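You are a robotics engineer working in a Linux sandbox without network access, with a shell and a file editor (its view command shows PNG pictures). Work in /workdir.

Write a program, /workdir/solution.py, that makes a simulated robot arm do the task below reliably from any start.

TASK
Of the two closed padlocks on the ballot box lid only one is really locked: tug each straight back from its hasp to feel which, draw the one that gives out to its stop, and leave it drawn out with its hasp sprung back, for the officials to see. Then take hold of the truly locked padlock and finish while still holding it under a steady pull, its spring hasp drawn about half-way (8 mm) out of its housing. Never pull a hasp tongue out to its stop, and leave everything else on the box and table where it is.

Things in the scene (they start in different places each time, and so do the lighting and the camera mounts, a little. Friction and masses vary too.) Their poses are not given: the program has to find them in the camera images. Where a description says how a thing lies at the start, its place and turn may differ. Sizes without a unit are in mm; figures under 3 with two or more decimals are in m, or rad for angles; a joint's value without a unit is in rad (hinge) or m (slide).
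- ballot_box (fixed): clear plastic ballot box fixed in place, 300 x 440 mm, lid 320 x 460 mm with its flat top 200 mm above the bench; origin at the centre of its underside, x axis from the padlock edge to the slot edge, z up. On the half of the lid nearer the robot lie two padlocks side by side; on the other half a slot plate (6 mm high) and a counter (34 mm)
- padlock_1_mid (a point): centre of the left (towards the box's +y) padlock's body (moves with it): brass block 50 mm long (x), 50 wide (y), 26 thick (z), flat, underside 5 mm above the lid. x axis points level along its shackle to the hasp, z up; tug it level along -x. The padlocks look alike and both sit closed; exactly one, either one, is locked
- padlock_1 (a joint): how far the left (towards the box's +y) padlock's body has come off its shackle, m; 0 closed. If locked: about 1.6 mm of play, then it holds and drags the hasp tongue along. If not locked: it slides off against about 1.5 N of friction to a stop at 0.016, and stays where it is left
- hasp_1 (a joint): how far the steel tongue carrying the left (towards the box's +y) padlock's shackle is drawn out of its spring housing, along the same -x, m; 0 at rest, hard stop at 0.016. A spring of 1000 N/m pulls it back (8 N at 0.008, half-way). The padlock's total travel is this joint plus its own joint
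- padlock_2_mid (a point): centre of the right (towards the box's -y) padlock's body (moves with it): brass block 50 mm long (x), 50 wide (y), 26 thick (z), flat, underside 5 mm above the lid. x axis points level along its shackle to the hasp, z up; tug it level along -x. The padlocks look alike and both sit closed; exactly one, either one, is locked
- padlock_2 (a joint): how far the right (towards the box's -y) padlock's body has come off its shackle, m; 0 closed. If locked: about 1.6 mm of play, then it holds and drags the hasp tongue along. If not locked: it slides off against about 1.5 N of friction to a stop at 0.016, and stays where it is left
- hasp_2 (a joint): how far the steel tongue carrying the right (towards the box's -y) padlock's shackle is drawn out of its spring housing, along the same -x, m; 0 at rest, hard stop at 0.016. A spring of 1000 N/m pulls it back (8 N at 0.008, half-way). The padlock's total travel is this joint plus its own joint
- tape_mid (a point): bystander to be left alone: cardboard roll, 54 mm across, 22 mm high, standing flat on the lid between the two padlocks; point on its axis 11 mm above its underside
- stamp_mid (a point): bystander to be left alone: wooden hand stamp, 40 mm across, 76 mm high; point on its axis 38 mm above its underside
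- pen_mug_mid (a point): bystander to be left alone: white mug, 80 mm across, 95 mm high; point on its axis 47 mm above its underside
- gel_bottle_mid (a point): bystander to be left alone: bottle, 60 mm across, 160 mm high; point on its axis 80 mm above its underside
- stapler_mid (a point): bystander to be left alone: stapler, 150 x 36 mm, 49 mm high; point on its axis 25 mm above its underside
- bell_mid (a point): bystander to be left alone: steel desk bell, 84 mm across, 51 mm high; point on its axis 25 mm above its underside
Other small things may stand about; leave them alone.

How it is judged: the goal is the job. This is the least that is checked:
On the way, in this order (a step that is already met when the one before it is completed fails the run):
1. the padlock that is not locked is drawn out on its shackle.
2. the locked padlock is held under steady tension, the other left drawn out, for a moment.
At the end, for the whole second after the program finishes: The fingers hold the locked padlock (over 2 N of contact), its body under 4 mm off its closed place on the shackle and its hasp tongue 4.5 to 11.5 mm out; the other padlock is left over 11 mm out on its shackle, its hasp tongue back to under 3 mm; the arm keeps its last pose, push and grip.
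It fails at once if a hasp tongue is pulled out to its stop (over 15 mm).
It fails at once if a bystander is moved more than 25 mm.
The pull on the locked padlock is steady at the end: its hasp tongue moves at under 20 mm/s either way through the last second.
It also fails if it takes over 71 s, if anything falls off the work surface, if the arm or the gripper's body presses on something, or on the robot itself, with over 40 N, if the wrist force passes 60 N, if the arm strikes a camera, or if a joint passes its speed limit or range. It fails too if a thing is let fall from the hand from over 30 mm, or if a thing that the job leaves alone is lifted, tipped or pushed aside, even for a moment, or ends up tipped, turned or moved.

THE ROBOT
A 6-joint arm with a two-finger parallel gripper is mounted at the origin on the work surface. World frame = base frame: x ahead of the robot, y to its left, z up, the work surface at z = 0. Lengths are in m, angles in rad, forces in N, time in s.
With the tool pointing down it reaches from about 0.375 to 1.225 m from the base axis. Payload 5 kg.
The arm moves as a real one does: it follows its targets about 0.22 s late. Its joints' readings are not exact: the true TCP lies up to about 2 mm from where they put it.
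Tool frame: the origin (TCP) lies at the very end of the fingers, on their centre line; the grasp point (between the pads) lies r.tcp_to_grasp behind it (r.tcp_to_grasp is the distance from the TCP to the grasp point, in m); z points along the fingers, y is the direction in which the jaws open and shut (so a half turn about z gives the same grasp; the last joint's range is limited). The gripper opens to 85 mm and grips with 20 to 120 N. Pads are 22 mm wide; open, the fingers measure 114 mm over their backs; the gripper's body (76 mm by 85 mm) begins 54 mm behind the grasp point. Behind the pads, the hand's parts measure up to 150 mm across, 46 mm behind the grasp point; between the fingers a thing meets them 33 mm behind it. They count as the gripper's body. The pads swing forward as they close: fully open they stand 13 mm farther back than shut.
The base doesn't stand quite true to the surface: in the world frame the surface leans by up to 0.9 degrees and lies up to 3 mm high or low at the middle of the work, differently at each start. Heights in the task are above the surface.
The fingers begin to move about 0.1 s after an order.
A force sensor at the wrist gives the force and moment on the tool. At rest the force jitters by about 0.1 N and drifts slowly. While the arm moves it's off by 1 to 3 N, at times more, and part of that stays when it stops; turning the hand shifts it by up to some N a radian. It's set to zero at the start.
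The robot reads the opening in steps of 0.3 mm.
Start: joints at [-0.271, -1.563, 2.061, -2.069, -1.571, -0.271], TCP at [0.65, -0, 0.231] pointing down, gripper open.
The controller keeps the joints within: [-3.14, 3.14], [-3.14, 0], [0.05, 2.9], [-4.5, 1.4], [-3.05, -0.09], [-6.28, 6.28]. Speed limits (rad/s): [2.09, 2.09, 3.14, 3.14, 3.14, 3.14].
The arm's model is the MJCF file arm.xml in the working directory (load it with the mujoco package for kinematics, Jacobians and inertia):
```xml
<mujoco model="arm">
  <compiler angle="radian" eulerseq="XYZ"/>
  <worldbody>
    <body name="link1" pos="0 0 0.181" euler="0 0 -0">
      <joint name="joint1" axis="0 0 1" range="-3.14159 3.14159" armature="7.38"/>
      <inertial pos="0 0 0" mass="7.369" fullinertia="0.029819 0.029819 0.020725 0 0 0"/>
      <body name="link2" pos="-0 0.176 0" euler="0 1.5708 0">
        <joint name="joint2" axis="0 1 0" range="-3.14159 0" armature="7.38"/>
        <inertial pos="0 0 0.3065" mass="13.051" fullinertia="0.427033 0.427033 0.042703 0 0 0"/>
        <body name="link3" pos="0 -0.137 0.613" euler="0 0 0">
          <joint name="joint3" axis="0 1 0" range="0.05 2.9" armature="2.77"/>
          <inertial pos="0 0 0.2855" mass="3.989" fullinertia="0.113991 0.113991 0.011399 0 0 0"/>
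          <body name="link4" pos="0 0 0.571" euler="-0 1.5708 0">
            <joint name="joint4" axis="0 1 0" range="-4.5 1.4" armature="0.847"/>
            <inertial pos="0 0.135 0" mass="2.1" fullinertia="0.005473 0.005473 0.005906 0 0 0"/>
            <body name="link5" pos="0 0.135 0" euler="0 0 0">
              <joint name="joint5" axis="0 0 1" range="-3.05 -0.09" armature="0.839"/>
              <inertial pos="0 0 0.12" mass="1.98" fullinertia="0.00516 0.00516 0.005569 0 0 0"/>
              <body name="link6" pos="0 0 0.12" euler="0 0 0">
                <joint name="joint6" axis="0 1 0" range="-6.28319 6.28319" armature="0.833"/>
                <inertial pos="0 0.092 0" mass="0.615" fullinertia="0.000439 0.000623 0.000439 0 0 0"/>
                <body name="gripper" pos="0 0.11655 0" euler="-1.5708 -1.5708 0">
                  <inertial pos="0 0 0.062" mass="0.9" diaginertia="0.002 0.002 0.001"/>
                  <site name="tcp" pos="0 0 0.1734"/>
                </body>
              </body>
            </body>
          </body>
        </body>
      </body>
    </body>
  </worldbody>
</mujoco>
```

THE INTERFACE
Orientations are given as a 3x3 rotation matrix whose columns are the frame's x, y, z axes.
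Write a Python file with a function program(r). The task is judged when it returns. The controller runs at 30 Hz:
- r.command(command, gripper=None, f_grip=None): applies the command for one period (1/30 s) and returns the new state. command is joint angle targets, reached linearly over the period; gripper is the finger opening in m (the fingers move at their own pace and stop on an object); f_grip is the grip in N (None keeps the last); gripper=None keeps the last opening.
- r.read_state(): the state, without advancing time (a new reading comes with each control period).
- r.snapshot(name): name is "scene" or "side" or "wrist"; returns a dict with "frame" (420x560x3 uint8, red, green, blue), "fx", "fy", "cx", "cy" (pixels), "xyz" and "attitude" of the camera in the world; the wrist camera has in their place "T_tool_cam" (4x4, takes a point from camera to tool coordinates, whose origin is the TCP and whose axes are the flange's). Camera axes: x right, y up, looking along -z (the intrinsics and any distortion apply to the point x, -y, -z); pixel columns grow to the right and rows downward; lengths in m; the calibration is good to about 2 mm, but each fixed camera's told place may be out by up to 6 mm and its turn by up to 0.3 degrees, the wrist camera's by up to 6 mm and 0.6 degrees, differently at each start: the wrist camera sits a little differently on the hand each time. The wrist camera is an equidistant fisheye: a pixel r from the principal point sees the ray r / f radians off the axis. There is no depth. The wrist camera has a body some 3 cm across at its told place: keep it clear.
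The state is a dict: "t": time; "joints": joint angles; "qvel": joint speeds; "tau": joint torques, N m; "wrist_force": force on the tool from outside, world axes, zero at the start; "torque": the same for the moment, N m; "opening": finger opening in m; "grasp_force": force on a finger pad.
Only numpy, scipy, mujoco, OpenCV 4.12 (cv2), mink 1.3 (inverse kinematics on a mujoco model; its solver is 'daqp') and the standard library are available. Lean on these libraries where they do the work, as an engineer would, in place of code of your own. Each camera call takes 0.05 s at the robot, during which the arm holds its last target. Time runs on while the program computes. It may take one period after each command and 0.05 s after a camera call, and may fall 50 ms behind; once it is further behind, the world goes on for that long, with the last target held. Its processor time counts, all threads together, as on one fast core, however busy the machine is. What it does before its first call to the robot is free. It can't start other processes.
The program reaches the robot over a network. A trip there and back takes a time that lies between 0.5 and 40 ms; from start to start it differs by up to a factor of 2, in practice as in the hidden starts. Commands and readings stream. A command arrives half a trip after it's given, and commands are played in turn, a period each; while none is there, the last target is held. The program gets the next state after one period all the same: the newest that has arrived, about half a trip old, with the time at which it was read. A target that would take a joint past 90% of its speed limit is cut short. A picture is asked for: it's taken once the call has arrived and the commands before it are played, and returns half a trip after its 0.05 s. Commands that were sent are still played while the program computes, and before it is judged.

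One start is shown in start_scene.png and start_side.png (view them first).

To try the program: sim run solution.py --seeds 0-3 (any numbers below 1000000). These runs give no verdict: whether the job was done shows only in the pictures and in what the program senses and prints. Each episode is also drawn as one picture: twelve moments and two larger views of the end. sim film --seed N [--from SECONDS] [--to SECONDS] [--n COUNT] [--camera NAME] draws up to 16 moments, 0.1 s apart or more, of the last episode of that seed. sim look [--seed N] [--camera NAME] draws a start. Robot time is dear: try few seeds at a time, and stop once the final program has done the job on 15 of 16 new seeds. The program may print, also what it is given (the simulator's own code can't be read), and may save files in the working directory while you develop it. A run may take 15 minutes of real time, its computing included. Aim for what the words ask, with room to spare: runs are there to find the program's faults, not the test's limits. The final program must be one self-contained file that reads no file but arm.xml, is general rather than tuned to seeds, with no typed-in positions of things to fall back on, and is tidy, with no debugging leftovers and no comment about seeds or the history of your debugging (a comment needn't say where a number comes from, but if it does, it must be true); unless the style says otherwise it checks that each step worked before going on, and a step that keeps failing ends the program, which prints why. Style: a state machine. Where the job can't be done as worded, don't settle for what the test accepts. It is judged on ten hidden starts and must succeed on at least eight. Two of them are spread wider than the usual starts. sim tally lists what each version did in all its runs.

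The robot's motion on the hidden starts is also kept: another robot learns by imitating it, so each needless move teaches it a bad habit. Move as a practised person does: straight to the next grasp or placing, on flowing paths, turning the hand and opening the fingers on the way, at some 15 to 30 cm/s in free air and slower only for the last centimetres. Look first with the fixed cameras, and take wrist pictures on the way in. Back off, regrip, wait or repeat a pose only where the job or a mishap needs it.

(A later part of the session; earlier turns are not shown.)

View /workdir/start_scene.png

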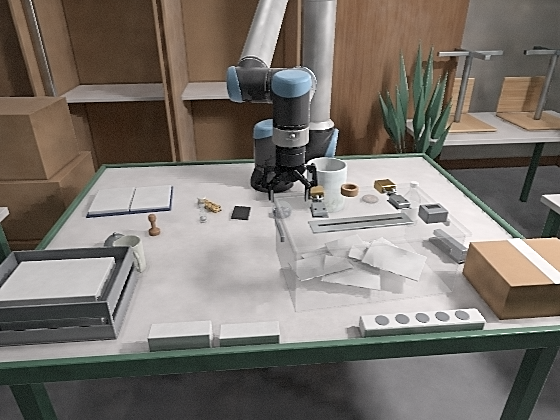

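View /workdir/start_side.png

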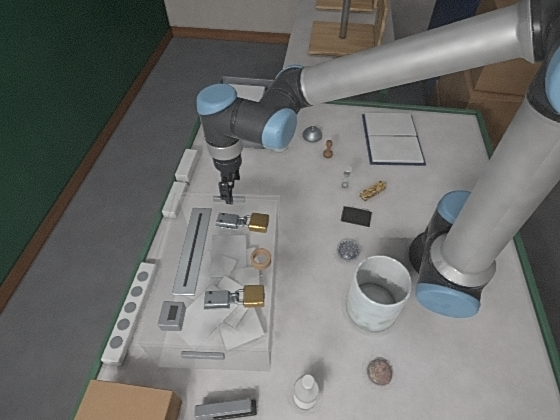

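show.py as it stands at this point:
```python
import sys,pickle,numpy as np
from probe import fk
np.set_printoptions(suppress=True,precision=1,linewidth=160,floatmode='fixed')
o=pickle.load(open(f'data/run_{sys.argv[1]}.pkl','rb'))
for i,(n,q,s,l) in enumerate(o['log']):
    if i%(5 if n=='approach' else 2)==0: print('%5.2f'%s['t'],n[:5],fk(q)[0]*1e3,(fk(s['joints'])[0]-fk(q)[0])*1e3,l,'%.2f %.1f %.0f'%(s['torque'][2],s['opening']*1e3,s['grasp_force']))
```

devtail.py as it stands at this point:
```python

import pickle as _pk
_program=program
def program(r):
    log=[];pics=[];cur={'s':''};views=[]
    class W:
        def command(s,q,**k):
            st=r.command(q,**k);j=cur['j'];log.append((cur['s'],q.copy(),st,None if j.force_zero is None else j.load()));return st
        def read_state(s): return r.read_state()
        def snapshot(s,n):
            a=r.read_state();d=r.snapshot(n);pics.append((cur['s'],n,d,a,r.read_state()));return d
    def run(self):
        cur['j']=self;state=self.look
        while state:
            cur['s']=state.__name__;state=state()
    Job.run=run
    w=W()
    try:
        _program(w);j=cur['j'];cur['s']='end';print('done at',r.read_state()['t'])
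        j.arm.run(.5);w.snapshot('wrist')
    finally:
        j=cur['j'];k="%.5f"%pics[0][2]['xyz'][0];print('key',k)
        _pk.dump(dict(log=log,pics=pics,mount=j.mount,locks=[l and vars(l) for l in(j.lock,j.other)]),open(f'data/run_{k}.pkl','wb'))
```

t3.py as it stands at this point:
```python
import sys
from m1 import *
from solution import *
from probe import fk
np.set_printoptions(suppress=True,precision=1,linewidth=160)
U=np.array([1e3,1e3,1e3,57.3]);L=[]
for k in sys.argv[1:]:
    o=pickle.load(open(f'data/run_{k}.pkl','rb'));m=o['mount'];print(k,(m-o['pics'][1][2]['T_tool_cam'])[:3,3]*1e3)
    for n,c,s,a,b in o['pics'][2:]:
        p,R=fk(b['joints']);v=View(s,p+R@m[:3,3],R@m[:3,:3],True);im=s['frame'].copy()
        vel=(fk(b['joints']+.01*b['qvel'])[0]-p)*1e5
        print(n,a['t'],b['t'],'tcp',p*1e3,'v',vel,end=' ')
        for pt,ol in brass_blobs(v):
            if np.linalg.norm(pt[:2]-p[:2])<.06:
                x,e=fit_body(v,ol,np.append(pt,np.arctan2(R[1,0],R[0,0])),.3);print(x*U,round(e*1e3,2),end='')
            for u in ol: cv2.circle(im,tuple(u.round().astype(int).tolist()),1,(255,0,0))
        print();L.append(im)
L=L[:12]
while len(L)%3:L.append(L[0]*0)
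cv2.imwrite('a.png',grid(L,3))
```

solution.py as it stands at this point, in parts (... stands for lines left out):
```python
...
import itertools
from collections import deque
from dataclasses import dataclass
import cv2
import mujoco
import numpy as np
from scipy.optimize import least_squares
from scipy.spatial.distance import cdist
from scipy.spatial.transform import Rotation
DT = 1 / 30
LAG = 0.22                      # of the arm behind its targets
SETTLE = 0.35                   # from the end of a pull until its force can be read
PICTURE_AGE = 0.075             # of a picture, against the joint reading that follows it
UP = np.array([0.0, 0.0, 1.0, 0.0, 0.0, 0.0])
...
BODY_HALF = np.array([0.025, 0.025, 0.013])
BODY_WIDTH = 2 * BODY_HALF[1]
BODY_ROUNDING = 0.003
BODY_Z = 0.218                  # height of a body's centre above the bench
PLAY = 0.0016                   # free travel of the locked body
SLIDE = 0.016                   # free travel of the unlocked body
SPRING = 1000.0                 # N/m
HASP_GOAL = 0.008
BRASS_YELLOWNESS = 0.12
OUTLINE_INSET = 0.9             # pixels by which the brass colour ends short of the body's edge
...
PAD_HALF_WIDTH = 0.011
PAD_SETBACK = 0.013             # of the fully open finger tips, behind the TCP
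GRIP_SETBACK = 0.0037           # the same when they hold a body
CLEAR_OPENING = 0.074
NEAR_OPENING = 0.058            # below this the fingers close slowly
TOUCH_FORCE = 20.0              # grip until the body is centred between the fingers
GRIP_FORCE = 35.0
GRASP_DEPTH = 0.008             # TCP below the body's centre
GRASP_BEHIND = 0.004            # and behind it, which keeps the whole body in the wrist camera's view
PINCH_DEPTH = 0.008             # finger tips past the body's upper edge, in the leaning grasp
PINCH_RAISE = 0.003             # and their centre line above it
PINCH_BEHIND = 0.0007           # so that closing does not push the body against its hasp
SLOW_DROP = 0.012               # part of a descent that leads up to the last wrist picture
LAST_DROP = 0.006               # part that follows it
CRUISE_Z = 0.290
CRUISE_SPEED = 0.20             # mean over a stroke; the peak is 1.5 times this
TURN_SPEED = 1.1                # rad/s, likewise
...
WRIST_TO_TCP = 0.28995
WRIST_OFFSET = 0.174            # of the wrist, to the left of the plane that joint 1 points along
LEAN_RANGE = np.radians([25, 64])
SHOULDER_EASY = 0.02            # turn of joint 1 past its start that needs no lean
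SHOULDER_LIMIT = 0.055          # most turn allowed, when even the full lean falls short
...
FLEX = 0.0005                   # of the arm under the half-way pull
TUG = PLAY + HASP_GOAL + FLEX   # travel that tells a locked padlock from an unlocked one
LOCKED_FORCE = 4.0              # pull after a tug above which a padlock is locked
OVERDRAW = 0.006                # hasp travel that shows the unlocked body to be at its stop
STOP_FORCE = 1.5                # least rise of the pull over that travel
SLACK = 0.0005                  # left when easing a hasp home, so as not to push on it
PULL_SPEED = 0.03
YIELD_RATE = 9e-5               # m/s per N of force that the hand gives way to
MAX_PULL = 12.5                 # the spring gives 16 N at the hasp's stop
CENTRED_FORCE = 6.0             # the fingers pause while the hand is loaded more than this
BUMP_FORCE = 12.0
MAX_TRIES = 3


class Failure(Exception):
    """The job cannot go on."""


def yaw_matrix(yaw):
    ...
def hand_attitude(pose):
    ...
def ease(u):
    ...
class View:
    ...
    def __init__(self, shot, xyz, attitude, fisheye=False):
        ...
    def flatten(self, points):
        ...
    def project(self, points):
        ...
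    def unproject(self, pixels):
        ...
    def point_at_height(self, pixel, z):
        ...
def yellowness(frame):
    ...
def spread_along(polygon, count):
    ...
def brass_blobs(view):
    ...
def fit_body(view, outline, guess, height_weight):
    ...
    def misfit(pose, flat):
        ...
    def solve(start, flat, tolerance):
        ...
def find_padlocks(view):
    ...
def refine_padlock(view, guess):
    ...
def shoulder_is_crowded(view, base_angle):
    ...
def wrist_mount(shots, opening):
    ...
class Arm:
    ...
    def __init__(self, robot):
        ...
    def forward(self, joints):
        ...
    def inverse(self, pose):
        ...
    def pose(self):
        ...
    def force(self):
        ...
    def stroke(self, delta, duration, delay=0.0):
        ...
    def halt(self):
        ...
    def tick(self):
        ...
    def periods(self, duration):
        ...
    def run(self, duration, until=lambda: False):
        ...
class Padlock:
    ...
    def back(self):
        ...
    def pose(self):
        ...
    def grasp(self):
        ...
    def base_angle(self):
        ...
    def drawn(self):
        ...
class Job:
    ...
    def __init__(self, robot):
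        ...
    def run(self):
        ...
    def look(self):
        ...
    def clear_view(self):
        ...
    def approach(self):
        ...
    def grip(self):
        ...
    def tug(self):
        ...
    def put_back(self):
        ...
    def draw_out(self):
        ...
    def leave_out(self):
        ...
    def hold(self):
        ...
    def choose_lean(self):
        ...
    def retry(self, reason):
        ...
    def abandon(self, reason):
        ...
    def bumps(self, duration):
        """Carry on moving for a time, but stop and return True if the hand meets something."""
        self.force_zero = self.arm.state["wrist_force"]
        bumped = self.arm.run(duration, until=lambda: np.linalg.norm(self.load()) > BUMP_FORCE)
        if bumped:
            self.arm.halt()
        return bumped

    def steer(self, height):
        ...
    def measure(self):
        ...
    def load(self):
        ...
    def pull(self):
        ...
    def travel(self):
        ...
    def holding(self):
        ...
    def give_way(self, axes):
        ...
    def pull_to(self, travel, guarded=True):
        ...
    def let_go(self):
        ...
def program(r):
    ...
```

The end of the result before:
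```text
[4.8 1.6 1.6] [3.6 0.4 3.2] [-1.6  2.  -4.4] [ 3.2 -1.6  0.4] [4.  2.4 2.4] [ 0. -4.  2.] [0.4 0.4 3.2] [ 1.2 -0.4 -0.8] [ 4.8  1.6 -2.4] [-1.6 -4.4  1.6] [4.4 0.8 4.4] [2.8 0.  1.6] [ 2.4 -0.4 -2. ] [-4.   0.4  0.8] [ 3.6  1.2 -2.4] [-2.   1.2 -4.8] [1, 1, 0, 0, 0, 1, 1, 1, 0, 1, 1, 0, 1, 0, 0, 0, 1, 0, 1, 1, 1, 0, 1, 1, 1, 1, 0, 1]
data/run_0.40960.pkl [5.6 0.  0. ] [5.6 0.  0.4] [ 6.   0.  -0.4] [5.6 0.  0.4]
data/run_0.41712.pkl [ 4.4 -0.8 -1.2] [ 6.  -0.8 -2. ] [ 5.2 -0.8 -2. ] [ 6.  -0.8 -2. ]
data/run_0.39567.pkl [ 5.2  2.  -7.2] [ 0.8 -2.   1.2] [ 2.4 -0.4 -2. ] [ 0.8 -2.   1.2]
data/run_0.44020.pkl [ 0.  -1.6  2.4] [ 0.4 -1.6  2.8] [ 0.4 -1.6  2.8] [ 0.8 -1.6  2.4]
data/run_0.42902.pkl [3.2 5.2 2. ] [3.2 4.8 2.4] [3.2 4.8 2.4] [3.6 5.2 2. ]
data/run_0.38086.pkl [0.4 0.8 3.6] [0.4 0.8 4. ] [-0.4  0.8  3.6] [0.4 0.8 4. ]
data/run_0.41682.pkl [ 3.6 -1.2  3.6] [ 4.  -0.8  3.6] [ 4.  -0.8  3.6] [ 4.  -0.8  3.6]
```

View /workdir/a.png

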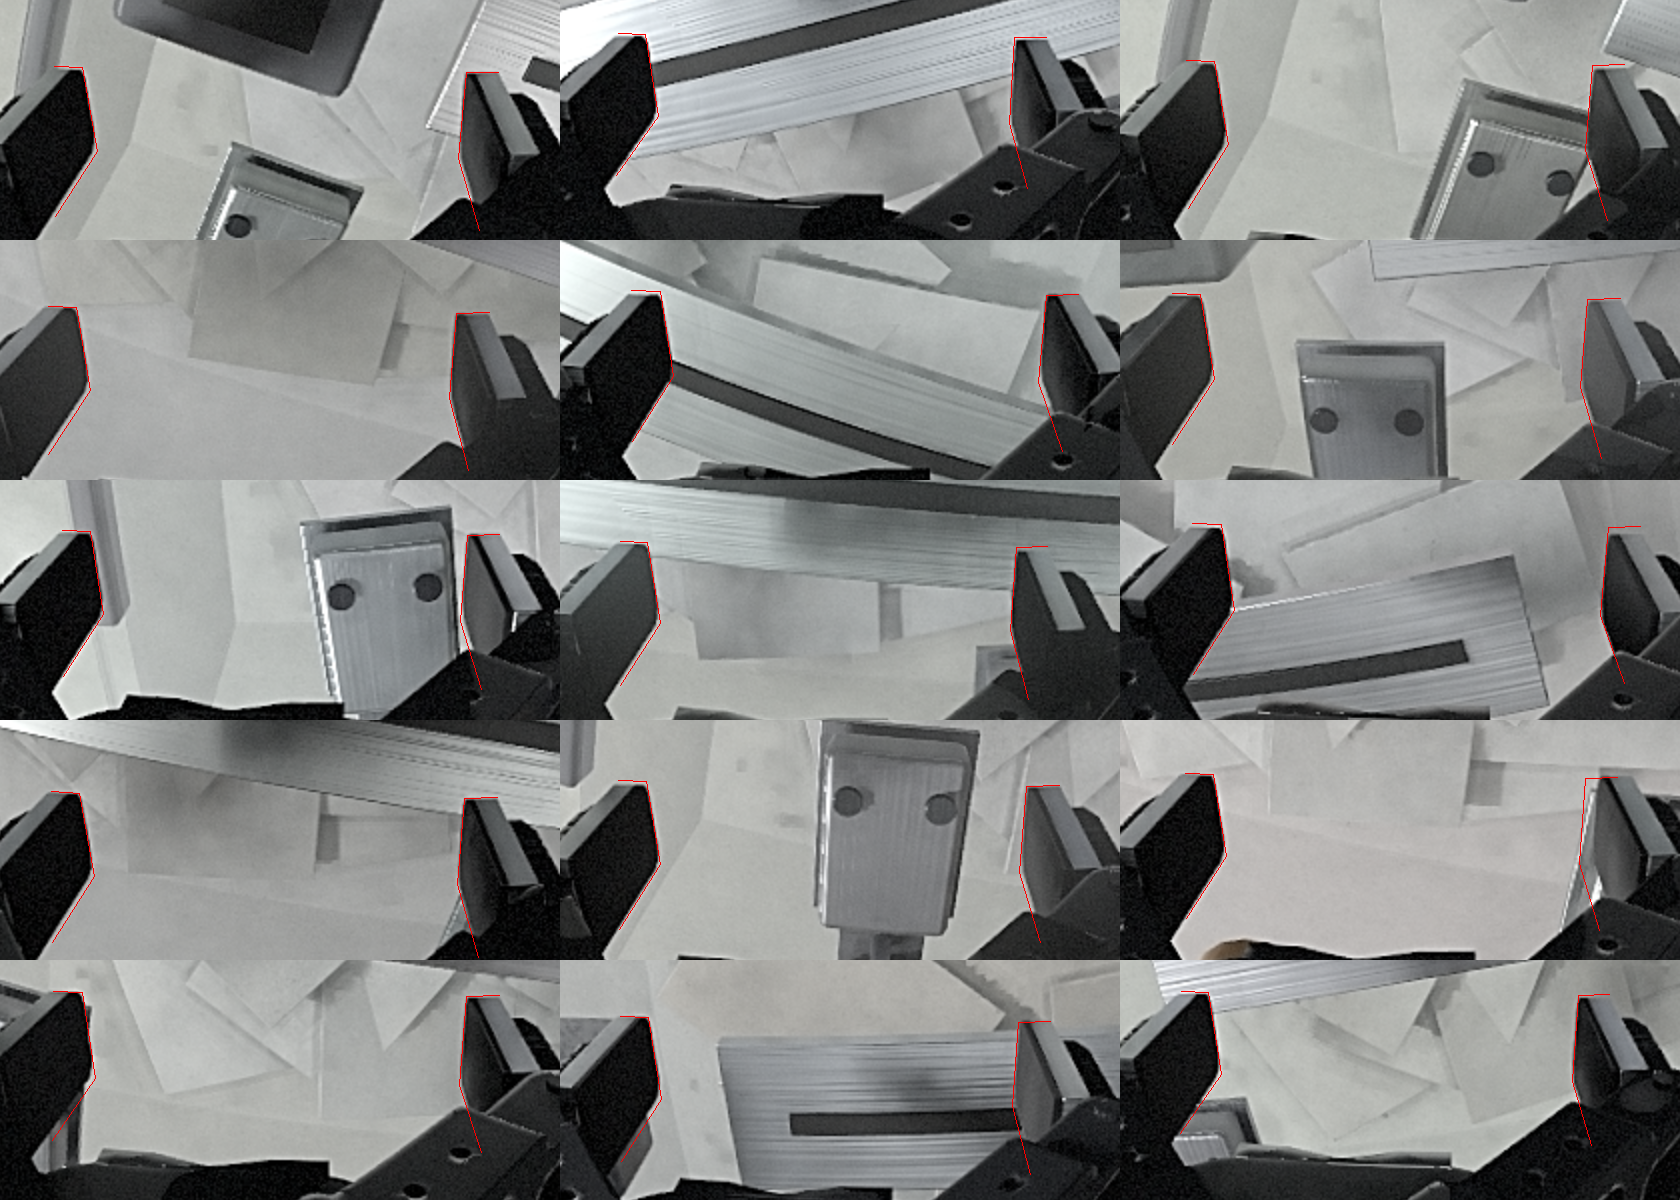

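```bash
cd /workdir; sed -i "s/print('key',k)/print('key',k,'q1 min',round(min(l[2]['joints'][0] for l in log),3) if log else 0,'lean',[l and round(l.lean*57.3) for l in(j.lock,j.other)])/" devtail.py
sed -i 's/np.append(pt,np.arctan2(R\[1,0\],R\[0,0\]))/np.append(pt,min(o["locks"],key=lambda l:np.linalg.norm(l["closed"][:3]-pt))["closed"][3])/; s/p,R=fk(b\[.joints.\]);/p,R=fk(b["joints"]-.075*b["qvel"]);/; s/b\[.joints.\]+.01\*b/b["joints"]-.065*b/' t3.py
cat solution.py devtail.py > dev.py; sim run dev.py --seeds 0,100; python t3.py 0.41682 0.43026; python show.py 0.41682 | sed -n 12,62p
```

View /workdir/a.png

```text
seed 0: ran (17.67 s)
  peaks (forces smoothed over 0.04 s; joint_speed as a share of its limit): {'wrist_N': 8.44, 'joint_speed': 0.44}
  printed:
    right padlock holds (7.6 N)
    left padlock gives (1.7 N)
    left padlock left 15.9 mm out
    right padlock holds (8.5 N)
    holding the right padlock at 8.5 N
    done at 15.7833
    key 0.41682 q1 min -0.277 lean [33, 0]
seed 100: ran (12.32 s, 0.07 s of it while the program computed)
  peaks (forces smoothed over 0.04 s; joint_speed as a share of its limit): {'wrist_N': 8.03, 'joint_speed': 0.46}
  printed:
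    left padlock gives (1.4 N)
    left padlock left 16.0 mm out
    right padlock holds (7.5 N)
    holding the right padlock at 7.5 N
    done at 10.4167
    key 0.43026 q1 min -0.283 lean [50, 0]
seed 0 drawn, picture: /workdir/pics/film_60_0.png
seed 100 drawn, picture: /workdir/pics/film_60_100.png
2 run
0.41682 [ 4.  -0.8  3.6]
approach 1.6083 1.6917 tcp [525.5 -88.2 289.5] v [-40.2 -27.6 -31.5] [ 526.3 -114.3  220.6   14.8] 0.37
approach 2.425 2.5083 tcp [521.4 -98.7 239.4] v [  0.2  -0.3 -36.5] [ 525.7 -115.   218.8   14.4] 0.32
approach 7.0417 7.125 tcp [483.3 125.4 289.7] v [-10.   49.8 -39.8] [483.1 143.2 218.2  14.7] 0.37
approach 7.8583 7.9333 tcp [479.2 142.  225.4] v [  0.3   0.8 -41.6] [483.8 142.1 220.1  14.8] 0.47
leave_out 11.4 11.475 tcp [463.9 136.9 211. ] v [ 1.  -0.4  0.9] [468.4 138.1 219.7  14.4] 0.5
approach 14.075 14.15 tcp [521.  -99.6 238.1] v [ -0.4   0.  -37.6] [ 524.5 -115.5  218.6   14.7] 0.39
end 16.2833 16.3583 tcp [ 511.6 -102.1  223.8] v [0.4 0.  0.2] [ 515.6 -118.   217.3   15.2] 0.49
0.43026 [5.2 1.6 1.2]
approach 1.2083 1.2917 tcp [533.   40.2 290.3] v [-88.4  30.  -39.3] [517.6  44.9 212.5   7.1] 0.6
approach 2.025 2.1 tcp [513.9  44.4 223.2] v [ -0.6  -0.1 -44.4] [519.4  44.1 216.5   5.9] 0.49
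leave_out 5.6 5.6833 tcp [498.9  41.9 209.3] v [ 0.3  0.9 -0.5] [503.4  42.4 216.5   5.9] 0.41
approach 7.7833 7.8667 tcp [ 513.3 -180.8  289.5] v [  2.9 -40.8 -29.4] [ 509.5 -207.1  216.7   -4.8] 0.52
approach 8.6 8.6833 tcp [ 510.1 -192.8  238.9] v [ -0.8  -1.  -37.7] [ 509.5 -206.8  216.6   -4.9] 0.43
end 10.9167 11.0 tcp [ 500.4 -191.7  224.7] v [-0.1 -0.4  0.6] [ 499.4 -206.1  216.3   -4.8] 0.38
 2.09 appro [521.5 -98.7 245.3] [-1.4  2.0 21.4] [ 0.3 -1.7 -0.1] 0.02 74.0 0
 2.26 appro [521.5 -98.7 235.3] [-0.3  0.5 16.6] [-0.5 -1.8 -0.2] 0.00 74.0 0
 2.42 appro [521.5 -98.7 231.7] [-0.1  0.1  8.5] [-0.0 -1.7 -0.6] 0.01 74.0 0
 2.54 grip [521.5 -98.8 231.1] [-0.0  0.1  4.5] [-0.1 -1.9 -0.8] 0.02 74.0 0
 2.61 grip [521.3 -98.9 229.2] [0.1 0.2 4.7] [0.0 0.0 0.0] 0.02 74.0 0
 2.67 grip [521.2 -99.2 226.7] [0.3 0.4 6.0] [0.0 0.0 0.0] 0.01 73.4 0
 2.74 grip [521.0 -99.4 224.4] [0.4 0.5 6.9] [0.0 0.0 0.0] 0.01 67.8 0
 2.81 grip [521.0 -99.4 223.4] [0.4 0.5 6.1] [0.0 0.0 0.0] 0.01 61.9 0
 2.88 grip [521.0 -99.4 223.4] [0.3 0.3 4.2] [-0.1 -0.2  0.1] 0.00 58.0 0
 2.94 grip [521.0 -99.4 223.4] [0.1 0.2 2.6] [-0.2 -0.4  0.3] 0.02 56.8 0
 3.01 grip [521.0 -99.4 223.4] [0.1 0.1 1.5] [ 0.1 -0.3  0.3] 0.02 55.4 0
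 3.08 grip [521.0 -99.4 223.4] [0.0 0.1 0.9] [ 0.0 -0.1  0.4] 0.01 54.2 0
 3.14 grip [521.0 -99.4 223.4] [0.0 0.0 0.5] [ 0.1 -0.0  0.3] 0.02 52.7 0
 3.21 grip [521.0 -99.4 223.4] [0.0 0.0 0.3] [ 0.3 -0.1  0.2] 0.02 51.5 0
 3.27 grip [521.0 -99.4 223.4] [0.0 0.0 0.2] [ 0.6 -0.1  0.4] 0.32 50.0 1
 3.34 tug [520.8 -99.5 223.4] [0.3 0.1 0.3] [1.1 0.7 1.5] 0.12 49.1 27
 3.41 tug [520.1 -99.7 223.4] [1.1 0.3 0.3] [0.8 2.7 3.6] 0.11 48.8 36
 3.48 tug [ 518.7 -100.0  223.4] [2.4 0.6 0.3] [0.3 4.2 4.9] 0.15 48.8 36
 3.54 tug [ 517.0 -100.4  223.4] [3.7 0.9 0.3] [0.5 4.5 4.9] 0.23 48.8 36
 3.61 tug [ 515.2 -100.9  223.5] [4.9 1.2 0.3] [0.9 4.5 4.7] 0.33 48.8 35
 3.67 tug [ 513.5 -101.3  223.5] [5.5 1.4 0.3] [1.2 4.4 4.1] 0.35 48.8 35
 3.74 tug [ 512.1 -101.6  223.5] [5.5 1.4 0.2] [1.4 4.4 3.8] 0.51 48.8 35
 3.81 tug [ 511.3 -101.8  223.5] [4.9 1.3 0.3] [2.1 4.2 3.5] 0.71 48.8 35
 3.88 tug [ 511.2 -101.9  223.5] [3.7 0.9 0.3] [3.6 3.7 2.7] 0.89 48.8 36
 3.94 tug [ 511.1 -101.9  223.5] [2.5 0.7 0.3] [5.0 3.2 1.9] 1.03 48.8 36
 4.01 tug [ 511.1 -101.9  223.5] [1.7 0.5 0.3] [5.9 3.0 1.2] 1.14 48.8 36
 4.08 tug [ 511.1 -101.8  223.5] [1.2 0.3 0.3] [6.5 2.9 0.8] 1.21 48.8 36
 4.14 tug [ 511.1 -101.8  223.5] [0.9 0.3 0.3] [7.2 2.7 0.6] 1.26 48.8 36
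 4.21 tug [ 511.1 -101.8  223.5] [0.7 0.2 0.3] [7.4 2.3 0.4] 1.27 48.8 36
 4.28 put_b [ 511.6 -101.7  223.5] [0.2 0.1 0.3] [7.6 2.0 0.2] 1.29 48.8 36
 4.34 put_b [ 512.7 -101.4  223.5] [-0.9 -0.2  0.3] [7.9 1.9 0.1] 1.28 48.8 36
 4.41 put_b [ 514.2 -101.1  223.5] [-2.3 -0.5  0.3] [ 7.9  1.9 -0.0] 1.24 48.8 36
 4.47 put_b [ 516.0 -100.6  223.5] [-3.6 -0.8  0.3] [7.6 2.2 0.2] 1.14 48.8 36
 4.54 put_b [ 517.7 -100.1  223.5] [-4.5 -1.1  0.3] [7.1 2.6 0.5] 1.00 48.8 36
 4.61 put_b [519.2 -99.8 223.5] [-4.8 -1.2  0.3] [6.2 2.8 1.0] 0.80 48.8 36
 4.67 put_b [520.2 -99.5 223.5] [-4.4 -1.1  0.3] [4.9 3.0 1.7] 0.60 48.8 36
 4.74 put_b [520.4 -99.4 223.5] [-3.3 -0.8  0.3] [3.4 3.1 2.4] 0.39 48.8 36
 4.81 put_b [520.4 -99.4 223.5] [-2.1 -0.5  0.3] [2.0 3.1 3.1] 0.23 48.8 36
 4.88 put_b [520.4 -99.4 223.5] [-1.2 -0.3  0.2] [1.0 3.3 3.6] 0.12 48.8 36
 4.94 put_b [520.4 -99.4 223.5] [-0.6 -0.2  0.2] [0.3 3.5 3.9] 0.04 48.8 36
 5.01 put_b [520.4 -99.4 223.5] [-0.3 -0.1  0.2] [-0.5  3.6  4.2] -0.19 48.8 37
 5.08 put_b [520.4 -99.4 223.5] [-0.2 -0.1  0.2] [-1.6  3.7  4.6] -0.08 49.4 21
 5.14 put_b [520.4 -99.4 223.5] [-0.1 -0.0  0.0] [-1.4  2.4  3.1] -0.00 58.3 0
 5.34 appro [520.4 -99.4 238.1] [ -0.1   0.0 -14.0] [ 0.1  0.0 -0.1] 0.00 74.0 0
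 5.51 appro [520.2 -98.2 267.2] [  0.1  -1.2 -33.1] [ 0.2  0.3 -0.7] 0.02 74.0 0
 5.67 appro [518.0 -85.1 288.5] [  2.5 -12.9 -31.8] [ 0.2  0.2 -0.1] -0.00 74.0 0
 5.84 appro [513.9 -60.4 290.0] [  5.5 -28.4 -12.0] [ 0.7 -0.8  1.0] 0.01 74.0 0
 6.01 appro [508.4 -27.6 290.0] [  7.6 -41.1  -3.4] [ 1.0 -0.1  0.7] -0.00 74.0 0
 6.17 appro [502.2   9.6 290.0] [  9.1 -49.4  -1.2] [ 0.7  2.4 -0.4] -0.00 74.0 0
 6.34 appro [495.9  47.6 290.0] [  9.8 -52.7  -0.8] [-1.3  3.7 -1.3] 0.00 74.0 0
 6.51 appro [490.0  82.8 290.0] [  9.5 -50.9  -0.7] [-1.0  6.0 -2.2] -0.00 74.0 0
```

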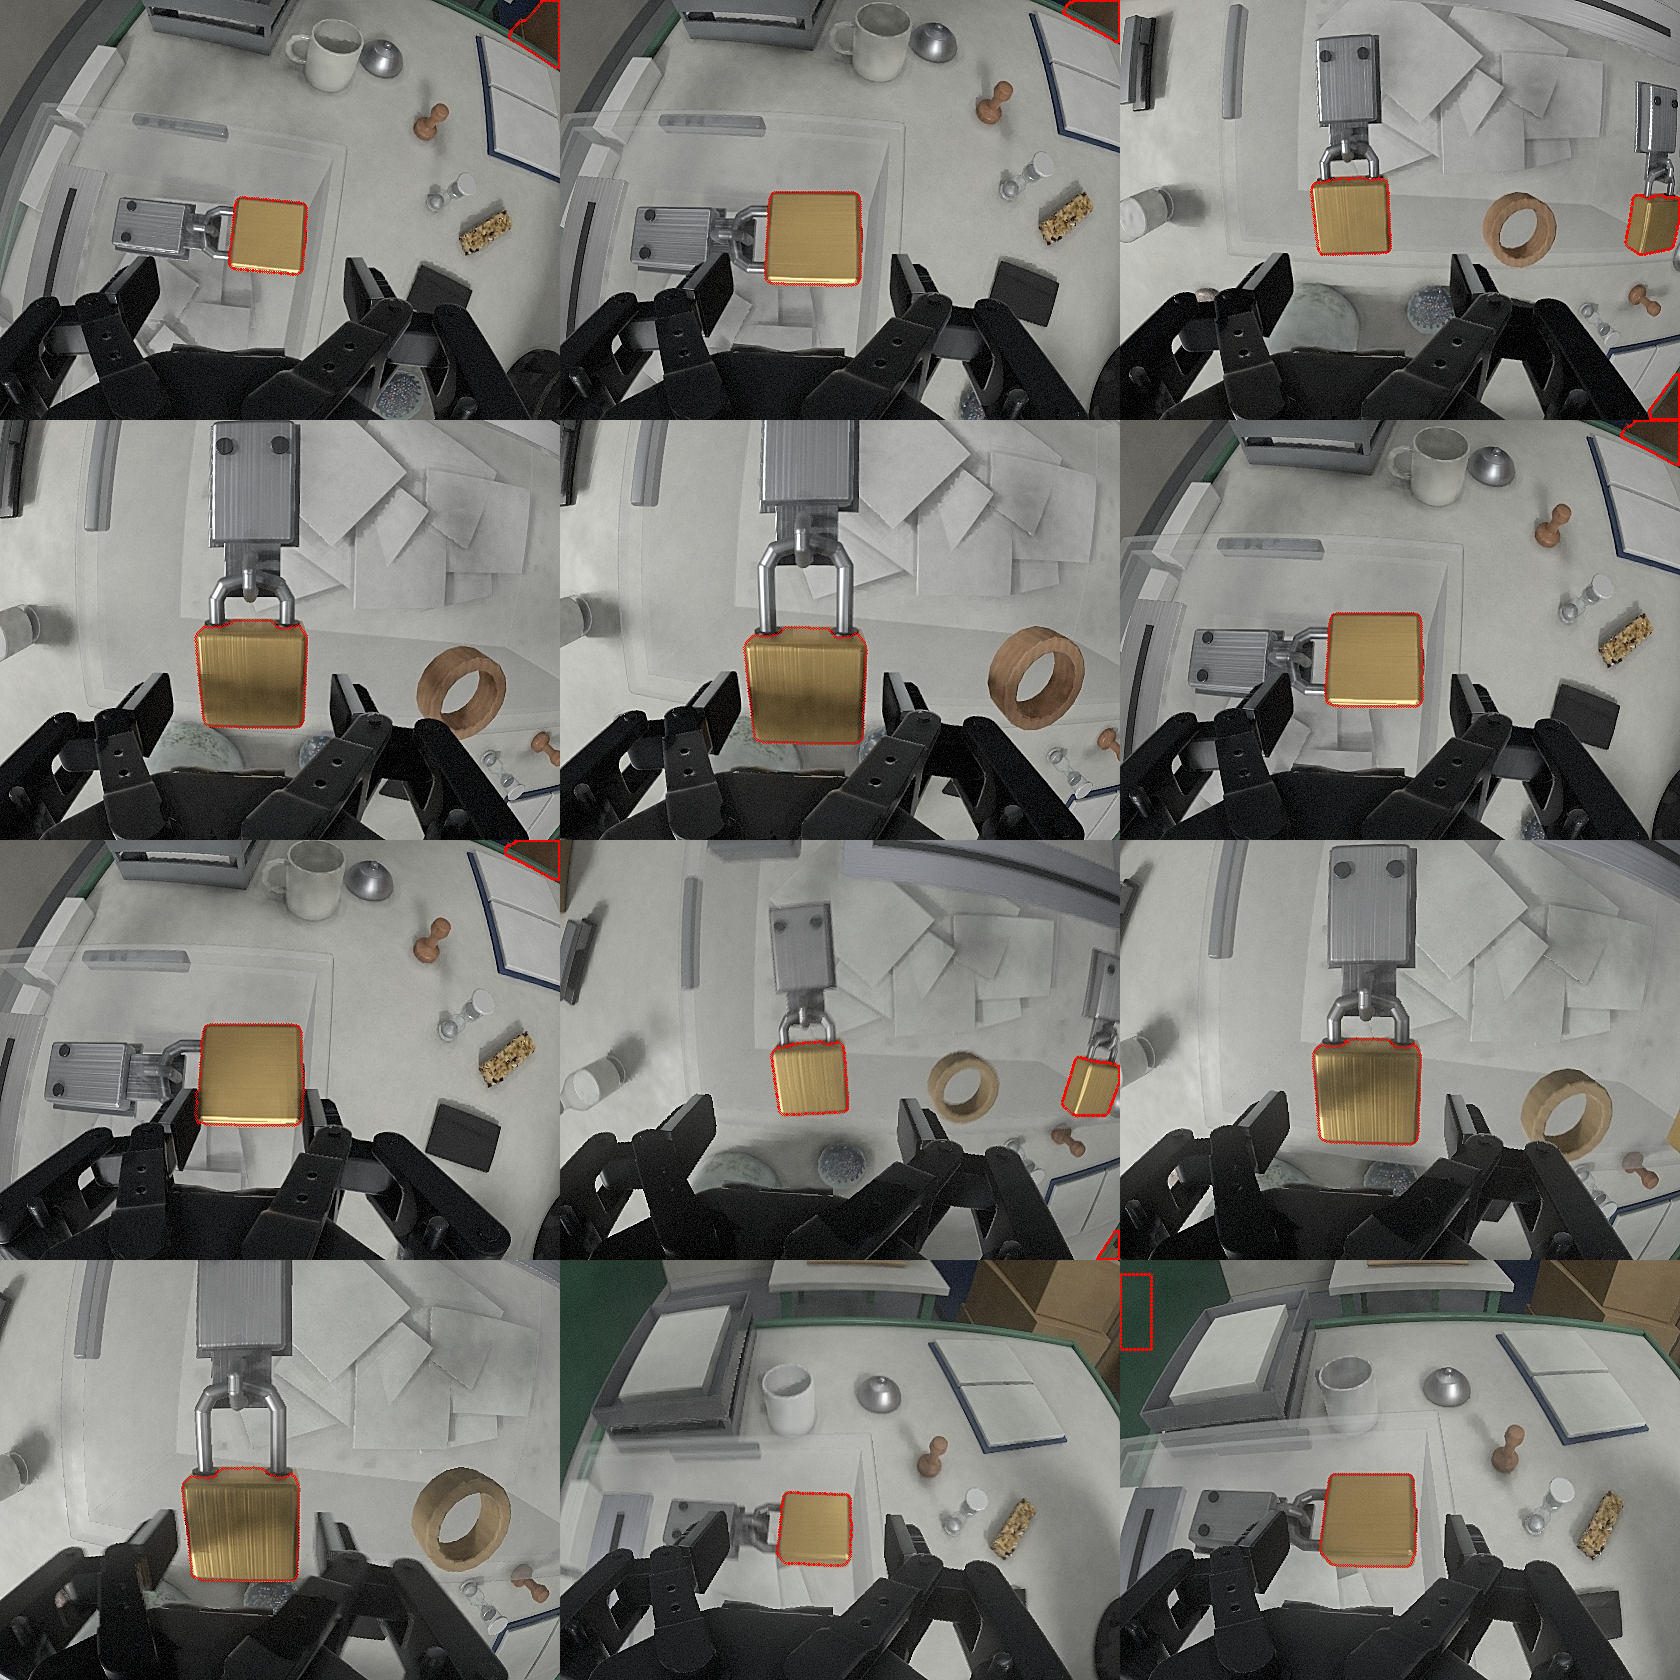

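```bash
cd /workdir; python - <<'E'
s=open('solution.py').read()
i=s.index("        bumped = self.arm.run");j=s.index("    def steer")
s=s[:i]+'''        for _ in self.arm.periods(duration):
            if np.linalg.norm(self.load()) > BUMP_FORCE:
                self.arm.halt()
                return True
            self.force_zero = 0.9 * self.force_zero + 0.1 * self.arm.force()  # the zero drifts as the hand turns
        return False

'''+s[j:]
open('solution.py','w').write(s)
E
for d in 0.0045 0.0115; do (sed "s/^PINCH_DEPTH = 0.008/PINCH_DEPTH = $d/" solution.py; cat devtail.py) > dev.py; sim run dev.py --seeds 1; done;  cat solution.py devtail.py > dev.py; sim run dev.py --seeds 107,111,112; sim tally | tail -4
```

```text
seed 1: ran (12.37 s)
  peaks (forces smoothed over 0.04 s; joint_speed as a share of its limit): {'wrist_N': 13.47, 'joint_speed': 0.55}
  printed:
    right padlock gives (1.6 N)
    right padlock left 16.1 mm out
    left padlock holds (7.5 N)
    holding the left padlock at 7.5 N
    done at 10.4917
    key 0.42902 q1 min -0.271 lean [0, 25]
seed 1 drawn, picture: /workdir/pics/film_61_1.png
1 run
seed 1: ran (43.82 s, 0.05 s of it while the program computed)
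  peaks (forces smoothed over 0.04 s; joint_speed as a share of its limit): {'wrist_N': 14.23, 'joint_speed': 0.55}
  printed:
    right padlock holds (4.6 N)
    left padlock holds (7.2 N)
    right padlock holds (4.9 N)
    left padlock holds (6.6 N)
    right padlock holds (6.2 N)
    left padlock holds (7.0 N)
    right padlock holds (5.4 N)
    left padlock holds (7.4 N)
    stopped: too many tries at the right padlock
    done at 41.9417
    key 0.42902 q1 min -0.271 lean [25, 0]
seed 1 drawn, picture: /workdir/pics/film_62_1.png
1 run
seed 107: ran (8.12 s, 0.1 s of it while the program computed)
  peaks (forces smoothed over 0.04 s; joint_speed as a share of its limit): {'wrist_N': 8.43, 'joint_speed': 0.52}
  printed:
    left padlock holds (8.2 N)
    stopped: reaching the right padlock would push aside what stands by the robot's shoulder
    done at 6.2417
    key 0.43289 q1 min -0.271 lean [64, 25]
seed 111: ran (17.36 s)
  peaks (forces smoothed over 0.04 s; joint_speed as a share of its limit): {'wrist_N': 8.3, 'joint_speed': 0.55}
  printed:
    left padlock holds (7.8 N)
    right padlock gives (1.9 N)
    right padlock left 16.0 mm out
    left padlock holds (7.4 N)
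    holding the left padlock at 7.4 N
    done at 15.4667
    key 0.40449 q1 min -0.286 lean [25, 64]
seed 112: ran (17.51 s)
  peaks (forces smoothed over 0.04 s; joint_speed as a share of its limit): {'wrist_N': 8.68, 'joint_speed': 0.52}
  printed:
    right padlock holds (8.7 N)
    left padlock gives (1.9 N)
    left padlock left 16.4 mm out
    right padlock holds (7.1 N)
    holding the right padlock at 7.1 N
    done at 15.6333
    key 0.39567 q1 min -0.271 lean [25, 0]
seed 107 drawn, picture: /workdir/pics/film_65_107.png
seed 111 drawn, picture: /workdir/pics/film_65_111.png
seed 112 drawn, picture: /workdir/pics/film_65_112.png
3 run
version 12, dev.py: 1 runs, on seeds 1; peak wrist force 14 N, highest fall 0 mm, largest shift of a thing to be left alone 16 mm
version 13, dev.py: 1 runs, on seeds 1; peak wrist force 14 N, highest fall 0 mm, largest shift of a thing to be left alone 2 mm
version 14, dev.py: 3 runs, on seeds 107,111-112; peak wrist force 9 N, highest fall 0 mm, largest shift of a thing to be left alone 16 mm
The program as it stands hasn't run.
```

```bash
cd /workdir; python show.py 0.42902 | grep -E "grip|tug" | sed -n 4,30p; python - <<'E'
import pickle
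from solution import *
l=Padlock(**pickle.load(open('data/run_0.43289.pkl','rb'))['locks'][0]);print(l)
for a in(64,67,70,75): l.lean=np.radians(a);print(a,l.base_angle()+.271)
E
for d in 0.0025 0.0095; do (sed "s/^PINCH_DEPTH = 0.008/PINCH_DEPTH = $d/; s/^MAX_TRIES = 3/MAX_TRIES = 1/" solution.py; cat devtail.py) > dev.py; sim run dev.py --seeds 1;python show.py 0.42902 | grep -E "grip|tug" | sed -n 8,22p; done; sim film --seed 111 --camera scene --from 8.5 --to 10.5 --n 2
```

```text
 2.94 grip [526.1  23.3 218.0] [0.5 0.3 6.7] [0.0 0.0 0.0] -0.17 63.6 0
 3.01 grip [526.1  23.3 217.7] [0.4 0.2 5.0] [-0.2 -0.0 -0.0] -0.15 58.6 0
 3.08 grip [526.1  23.3 217.7] [0.2 0.1 3.2] [-0.2 -0.1 -0.0] -0.15 57.1 0
 3.14 grip [526.1  23.3 217.7] [0.1 0.1 1.9] [ 0.1 -0.1 -0.2] -0.16 55.9 0
 3.21 grip [526.1  23.3 217.7] [0.1 0.0 1.1] [ 0.3 -0.0 -0.1] -0.14 54.5 0
 3.27 grip [526.1  23.3 217.7] [0.0 0.0 0.6] [ 0.5  0.1 -0.2] -0.15 53.3 0
 3.34 grip [526.1  23.3 217.7] [0.0 0.0 0.4] [ 0.5  0.1 -0.3] -0.14 51.8 0
 3.41 grip [526.1  23.3 217.7] [0.0 0.0 0.2] [ 0.3  0.2 -0.0] -0.07 50.6 1
 3.48 grip [526.1  23.3 217.7] [0.2 0.0 0.3] [0.5 0.9 1.5] -0.08 49.4 19
 3.54 tug [525.6  23.3 217.7] [0.8 0.1 0.4] [0.6 2.6 4.2] -0.09 49.1 35
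 3.61 tug [524.5  23.3 217.7] [1.8 0.2 0.4] [0.5 3.7 5.0] -0.07 49.1 35
 3.67 tug [522.9  23.2 217.7] [3.2 0.2 0.4] [0.8 3.6 4.6] -0.03 49.1 35
 3.74 tug [521.1  23.1 217.7] [4.5 0.3 0.4] [1.0 3.6 4.4] 0.08 49.1 35
 3.81 tug [519.2  23.0 217.8] [5.4 0.3 0.4] [1.7 3.7 4.1] 0.22 49.1 35
 3.88 tug [517.6  22.9 217.8] [5.7 0.4 0.4] [2.5 3.8 3.5] 0.39 49.1 35
 3.94 tug [516.5  22.8 217.8] [5.4 0.4 0.4] [3.4 3.6 2.8] 0.48 49.1 35
 4.01 tug [516.0  22.8 217.8] [4.4 0.3 0.4] [4.2 3.3 2.2] 0.48 49.1 36
 4.08 tug [516.0  22.8 217.8] [3.1 0.2 0.5] [4.4 3.4 2.0] 0.48 49.1 36
 4.14 tug [516.0  22.8 217.8] [2.1 0.2 0.5] [4.5 3.5 2.1] 0.48 49.1 36
 4.21 tug [516.0  22.8 217.8] [1.4 0.1 0.5] [4.7 3.4 2.1] 0.49 49.1 36
 4.28 tug [516.0  22.8 217.8] [1.0 0.1 0.5] [4.7 3.2 2.2] 0.48 49.1 36
 4.34 tug [516.0  22.9 217.8] [0.8 0.1 0.5] [4.7 3.0 2.1] 0.46 49.1 36
 8.01 grip [509.4 273.5 212.7] [-0.0 -0.0  4.9] [ 0.0  0.2 -0.5] 0.00 74.0 0
 8.07 grip [509.8 273.3 211.7] [-0.4  0.2  4.0] [0.0 0.0 0.0] 0.02 74.0 0
 8.14 grip [510.3 273.1 210.4] [-0.8  0.4  4.0] [0.0 0.0 0.0] 0.01 72.5 0
 8.21 grip [510.7 272.8 209.3] [-1.1  0.5  4.0] [0.0 0.0 0.0] -0.00 66.9 0
 8.28 grip [510.9 272.7 208.8] [-1.0  0.5  3.3] [0.0 0.0 0.0] 0.01 60.7 0
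Padlock(name='right', closed=array([ 0.53297135, -0.29107828,  0.21824811,  0.19160594]), out=0.0, lean=np.float64(1.117010721276371), handled=False, approaches=1)
64 -0.15928794837425347
67 -0.14773238359039126
70 -0.13736958892708212
75 -0.12293624058061153
seed 1: ran (12.45 s, 0.05 s of it while the program computed)
  peaks (forces smoothed over 0.04 s; joint_speed as a share of its limit): {'wrist_N': 13.42, 'joint_speed': 0.55}
  printed:
    right padlock gives (1.7 N)
    right padlock left 16.1 mm out
    left padlock holds (7.4 N)
    holding the left padlock at 7.4 N
    done at 10.575
    key 0.42902 q1 min -0.271 lean [0, 25]
seed 1 drawn, picture: /workdir/pics/film_66_1.png
1 run
 3.21 grip [526.0  27.2 226.0] [0.1 0.0 1.1] [ 0.3 -0.0 -0.1] -0.13 54.5 0
 3.27 grip [526.0  27.2 226.0] [0.0 0.0 0.6] [ 0.5  0.1 -0.2] -0.15 53.3 0
 3.34 grip [526.0  27.2 226.0] [0.0 0.0 0.3] [ 0.5  0.1 -0.3] -0.14 51.8 0
 3.41 grip [526.0  27.2 226.0] [0.0 0.0 0.2] [ 0.3  0.1 -0.1] -0.09 50.6 0
 3.48 grip [526.0  27.2 226.0] [0.1 0.0 0.2] [0.1 0.3 0.4] -0.08 49.4 9
 3.54 tug [525.9  27.2 226.0] [0.3 0.0 0.3] [0.4 1.1 2.0] -0.21 48.2 23
 3.61 tug [525.1  27.2 226.0] [1.1 0.1 0.3] [-0.1  2.7  4.1] -0.47 47.4 36
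 3.67 tug [523.7  27.1 226.0] [2.4 0.2 0.4] [-1.3  3.9  5.7] -0.17 47.4 35
 3.74 tug [522.0  27.0 226.0] [3.8 0.3 0.4] [-0.6  4.0  5.6] -0.06 47.4 35
 3.81 tug [520.1  26.9 226.1] [5.0 0.3 0.4] [1.0 3.8 4.5] 0.05 47.4 35
 3.88 tug [518.3  26.8 226.1] [5.6 0.3 0.4] [1.7 3.8 3.9] 0.07 47.4 35
 3.94 tug [516.9  26.8 226.1] [5.6 0.3 0.4] [1.8 3.7 3.7] 0.08 47.4 35
 4.01 tug [516.1  26.7 226.1] [4.9 0.3 0.4] [1.7 3.6 3.6] 0.07 47.4 35
 4.08 tug [515.9  26.7 226.1] [3.6 0.2 0.4] [1.7 3.6 3.5] 0.06 47.4 35
 4.14 tug [515.9  26.7 226.1] [2.4 0.2 0.4] [1.8 3.7 3.5] 0.05 47.4 35
seed 1: ran (12.42 s, 0.05 s of it while the program computed)
  peaks (forces smoothed over 0.04 s; joint_speed as a share of its limit): {'wrist_N': 12.92, 'joint_speed': 0.55}
  printed:
    right padlock gives (1.8 N)
    right padlock left 16.1 mm out
    left padlock holds (7.5 N)
    holding the left padlock at 7.5 N
    done at 10.5417
    key 0.42902 q1 min -0.271 lean [0, 25]
seed 1 drawn, picture: /workdir/pics/film_67_1.png
1 run
 3.21 grip [526.1  24.2 219.7] [0.1 0.1 1.1] [ 0.3 -0.0 -0.1] -0.13 54.5 0
 3.27 grip [526.1  24.2 219.7] [0.0 0.0 0.6] [ 0.4  0.1 -0.2] -0.14 53.3 0
 3.34 grip [526.1  24.2 219.7] [0.0 0.0 0.4] [ 0.5  0.1 -0.3] -0.14 51.8 0
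 3.41 grip [526.1  24.2 219.7] [0.0 0.0 0.2] [ 0.3  0.1 -0.1] -0.13 50.6 0
 3.48 grip [526.1  24.2 219.7] [0.1 0.0 0.2] [-0.4  0.5  0.7] -0.09 49.4 18
 3.54 tug [525.6  24.1 219.7] [0.7 0.1 0.4] [-0.2  1.8  2.7] -0.11 48.8 36
 3.61 tug [524.5  24.1 219.8] [1.8 0.1 0.3] [0.6 2.9 3.9] -0.10 48.8 36
 3.67 tug [522.9  24.0 219.8] [3.1 0.2 0.3] [0.8 3.0 3.6] -0.05 48.8 36
 3.74 tug [521.1  23.9 219.8] [4.4 0.3 0.3] [1.1 3.0 3.5] 0.05 48.8 36
 3.81 tug [519.2  23.8 219.8] [5.3 0.3 0.3] [1.7 3.1 3.1] 0.11 48.8 36
 3.88 tug [517.6  23.7 219.8] [5.6 0.4 0.3] [2.1 3.3 2.8] 0.11 48.8 36
 3.94 tug [516.4  23.6 219.8] [5.3 0.3 0.3] [1.8 3.3 2.8] 0.12 48.8 36
 4.01 tug [516.0  23.6 219.8] [4.3 0.3 0.3] [1.7 3.2 2.9] 0.11 48.8 36
 4.08 tug [516.0  23.6 219.8] [2.9 0.2 0.4] [1.6 3.4 2.9] 0.11 48.8 36
 4.14 tug [516.0  23.6 219.8] [1.9 0.2 0.4] [1.8 3.5 3.0] 0.10 48.8 36
picture: /workdir/pics/part_3_111.png
```

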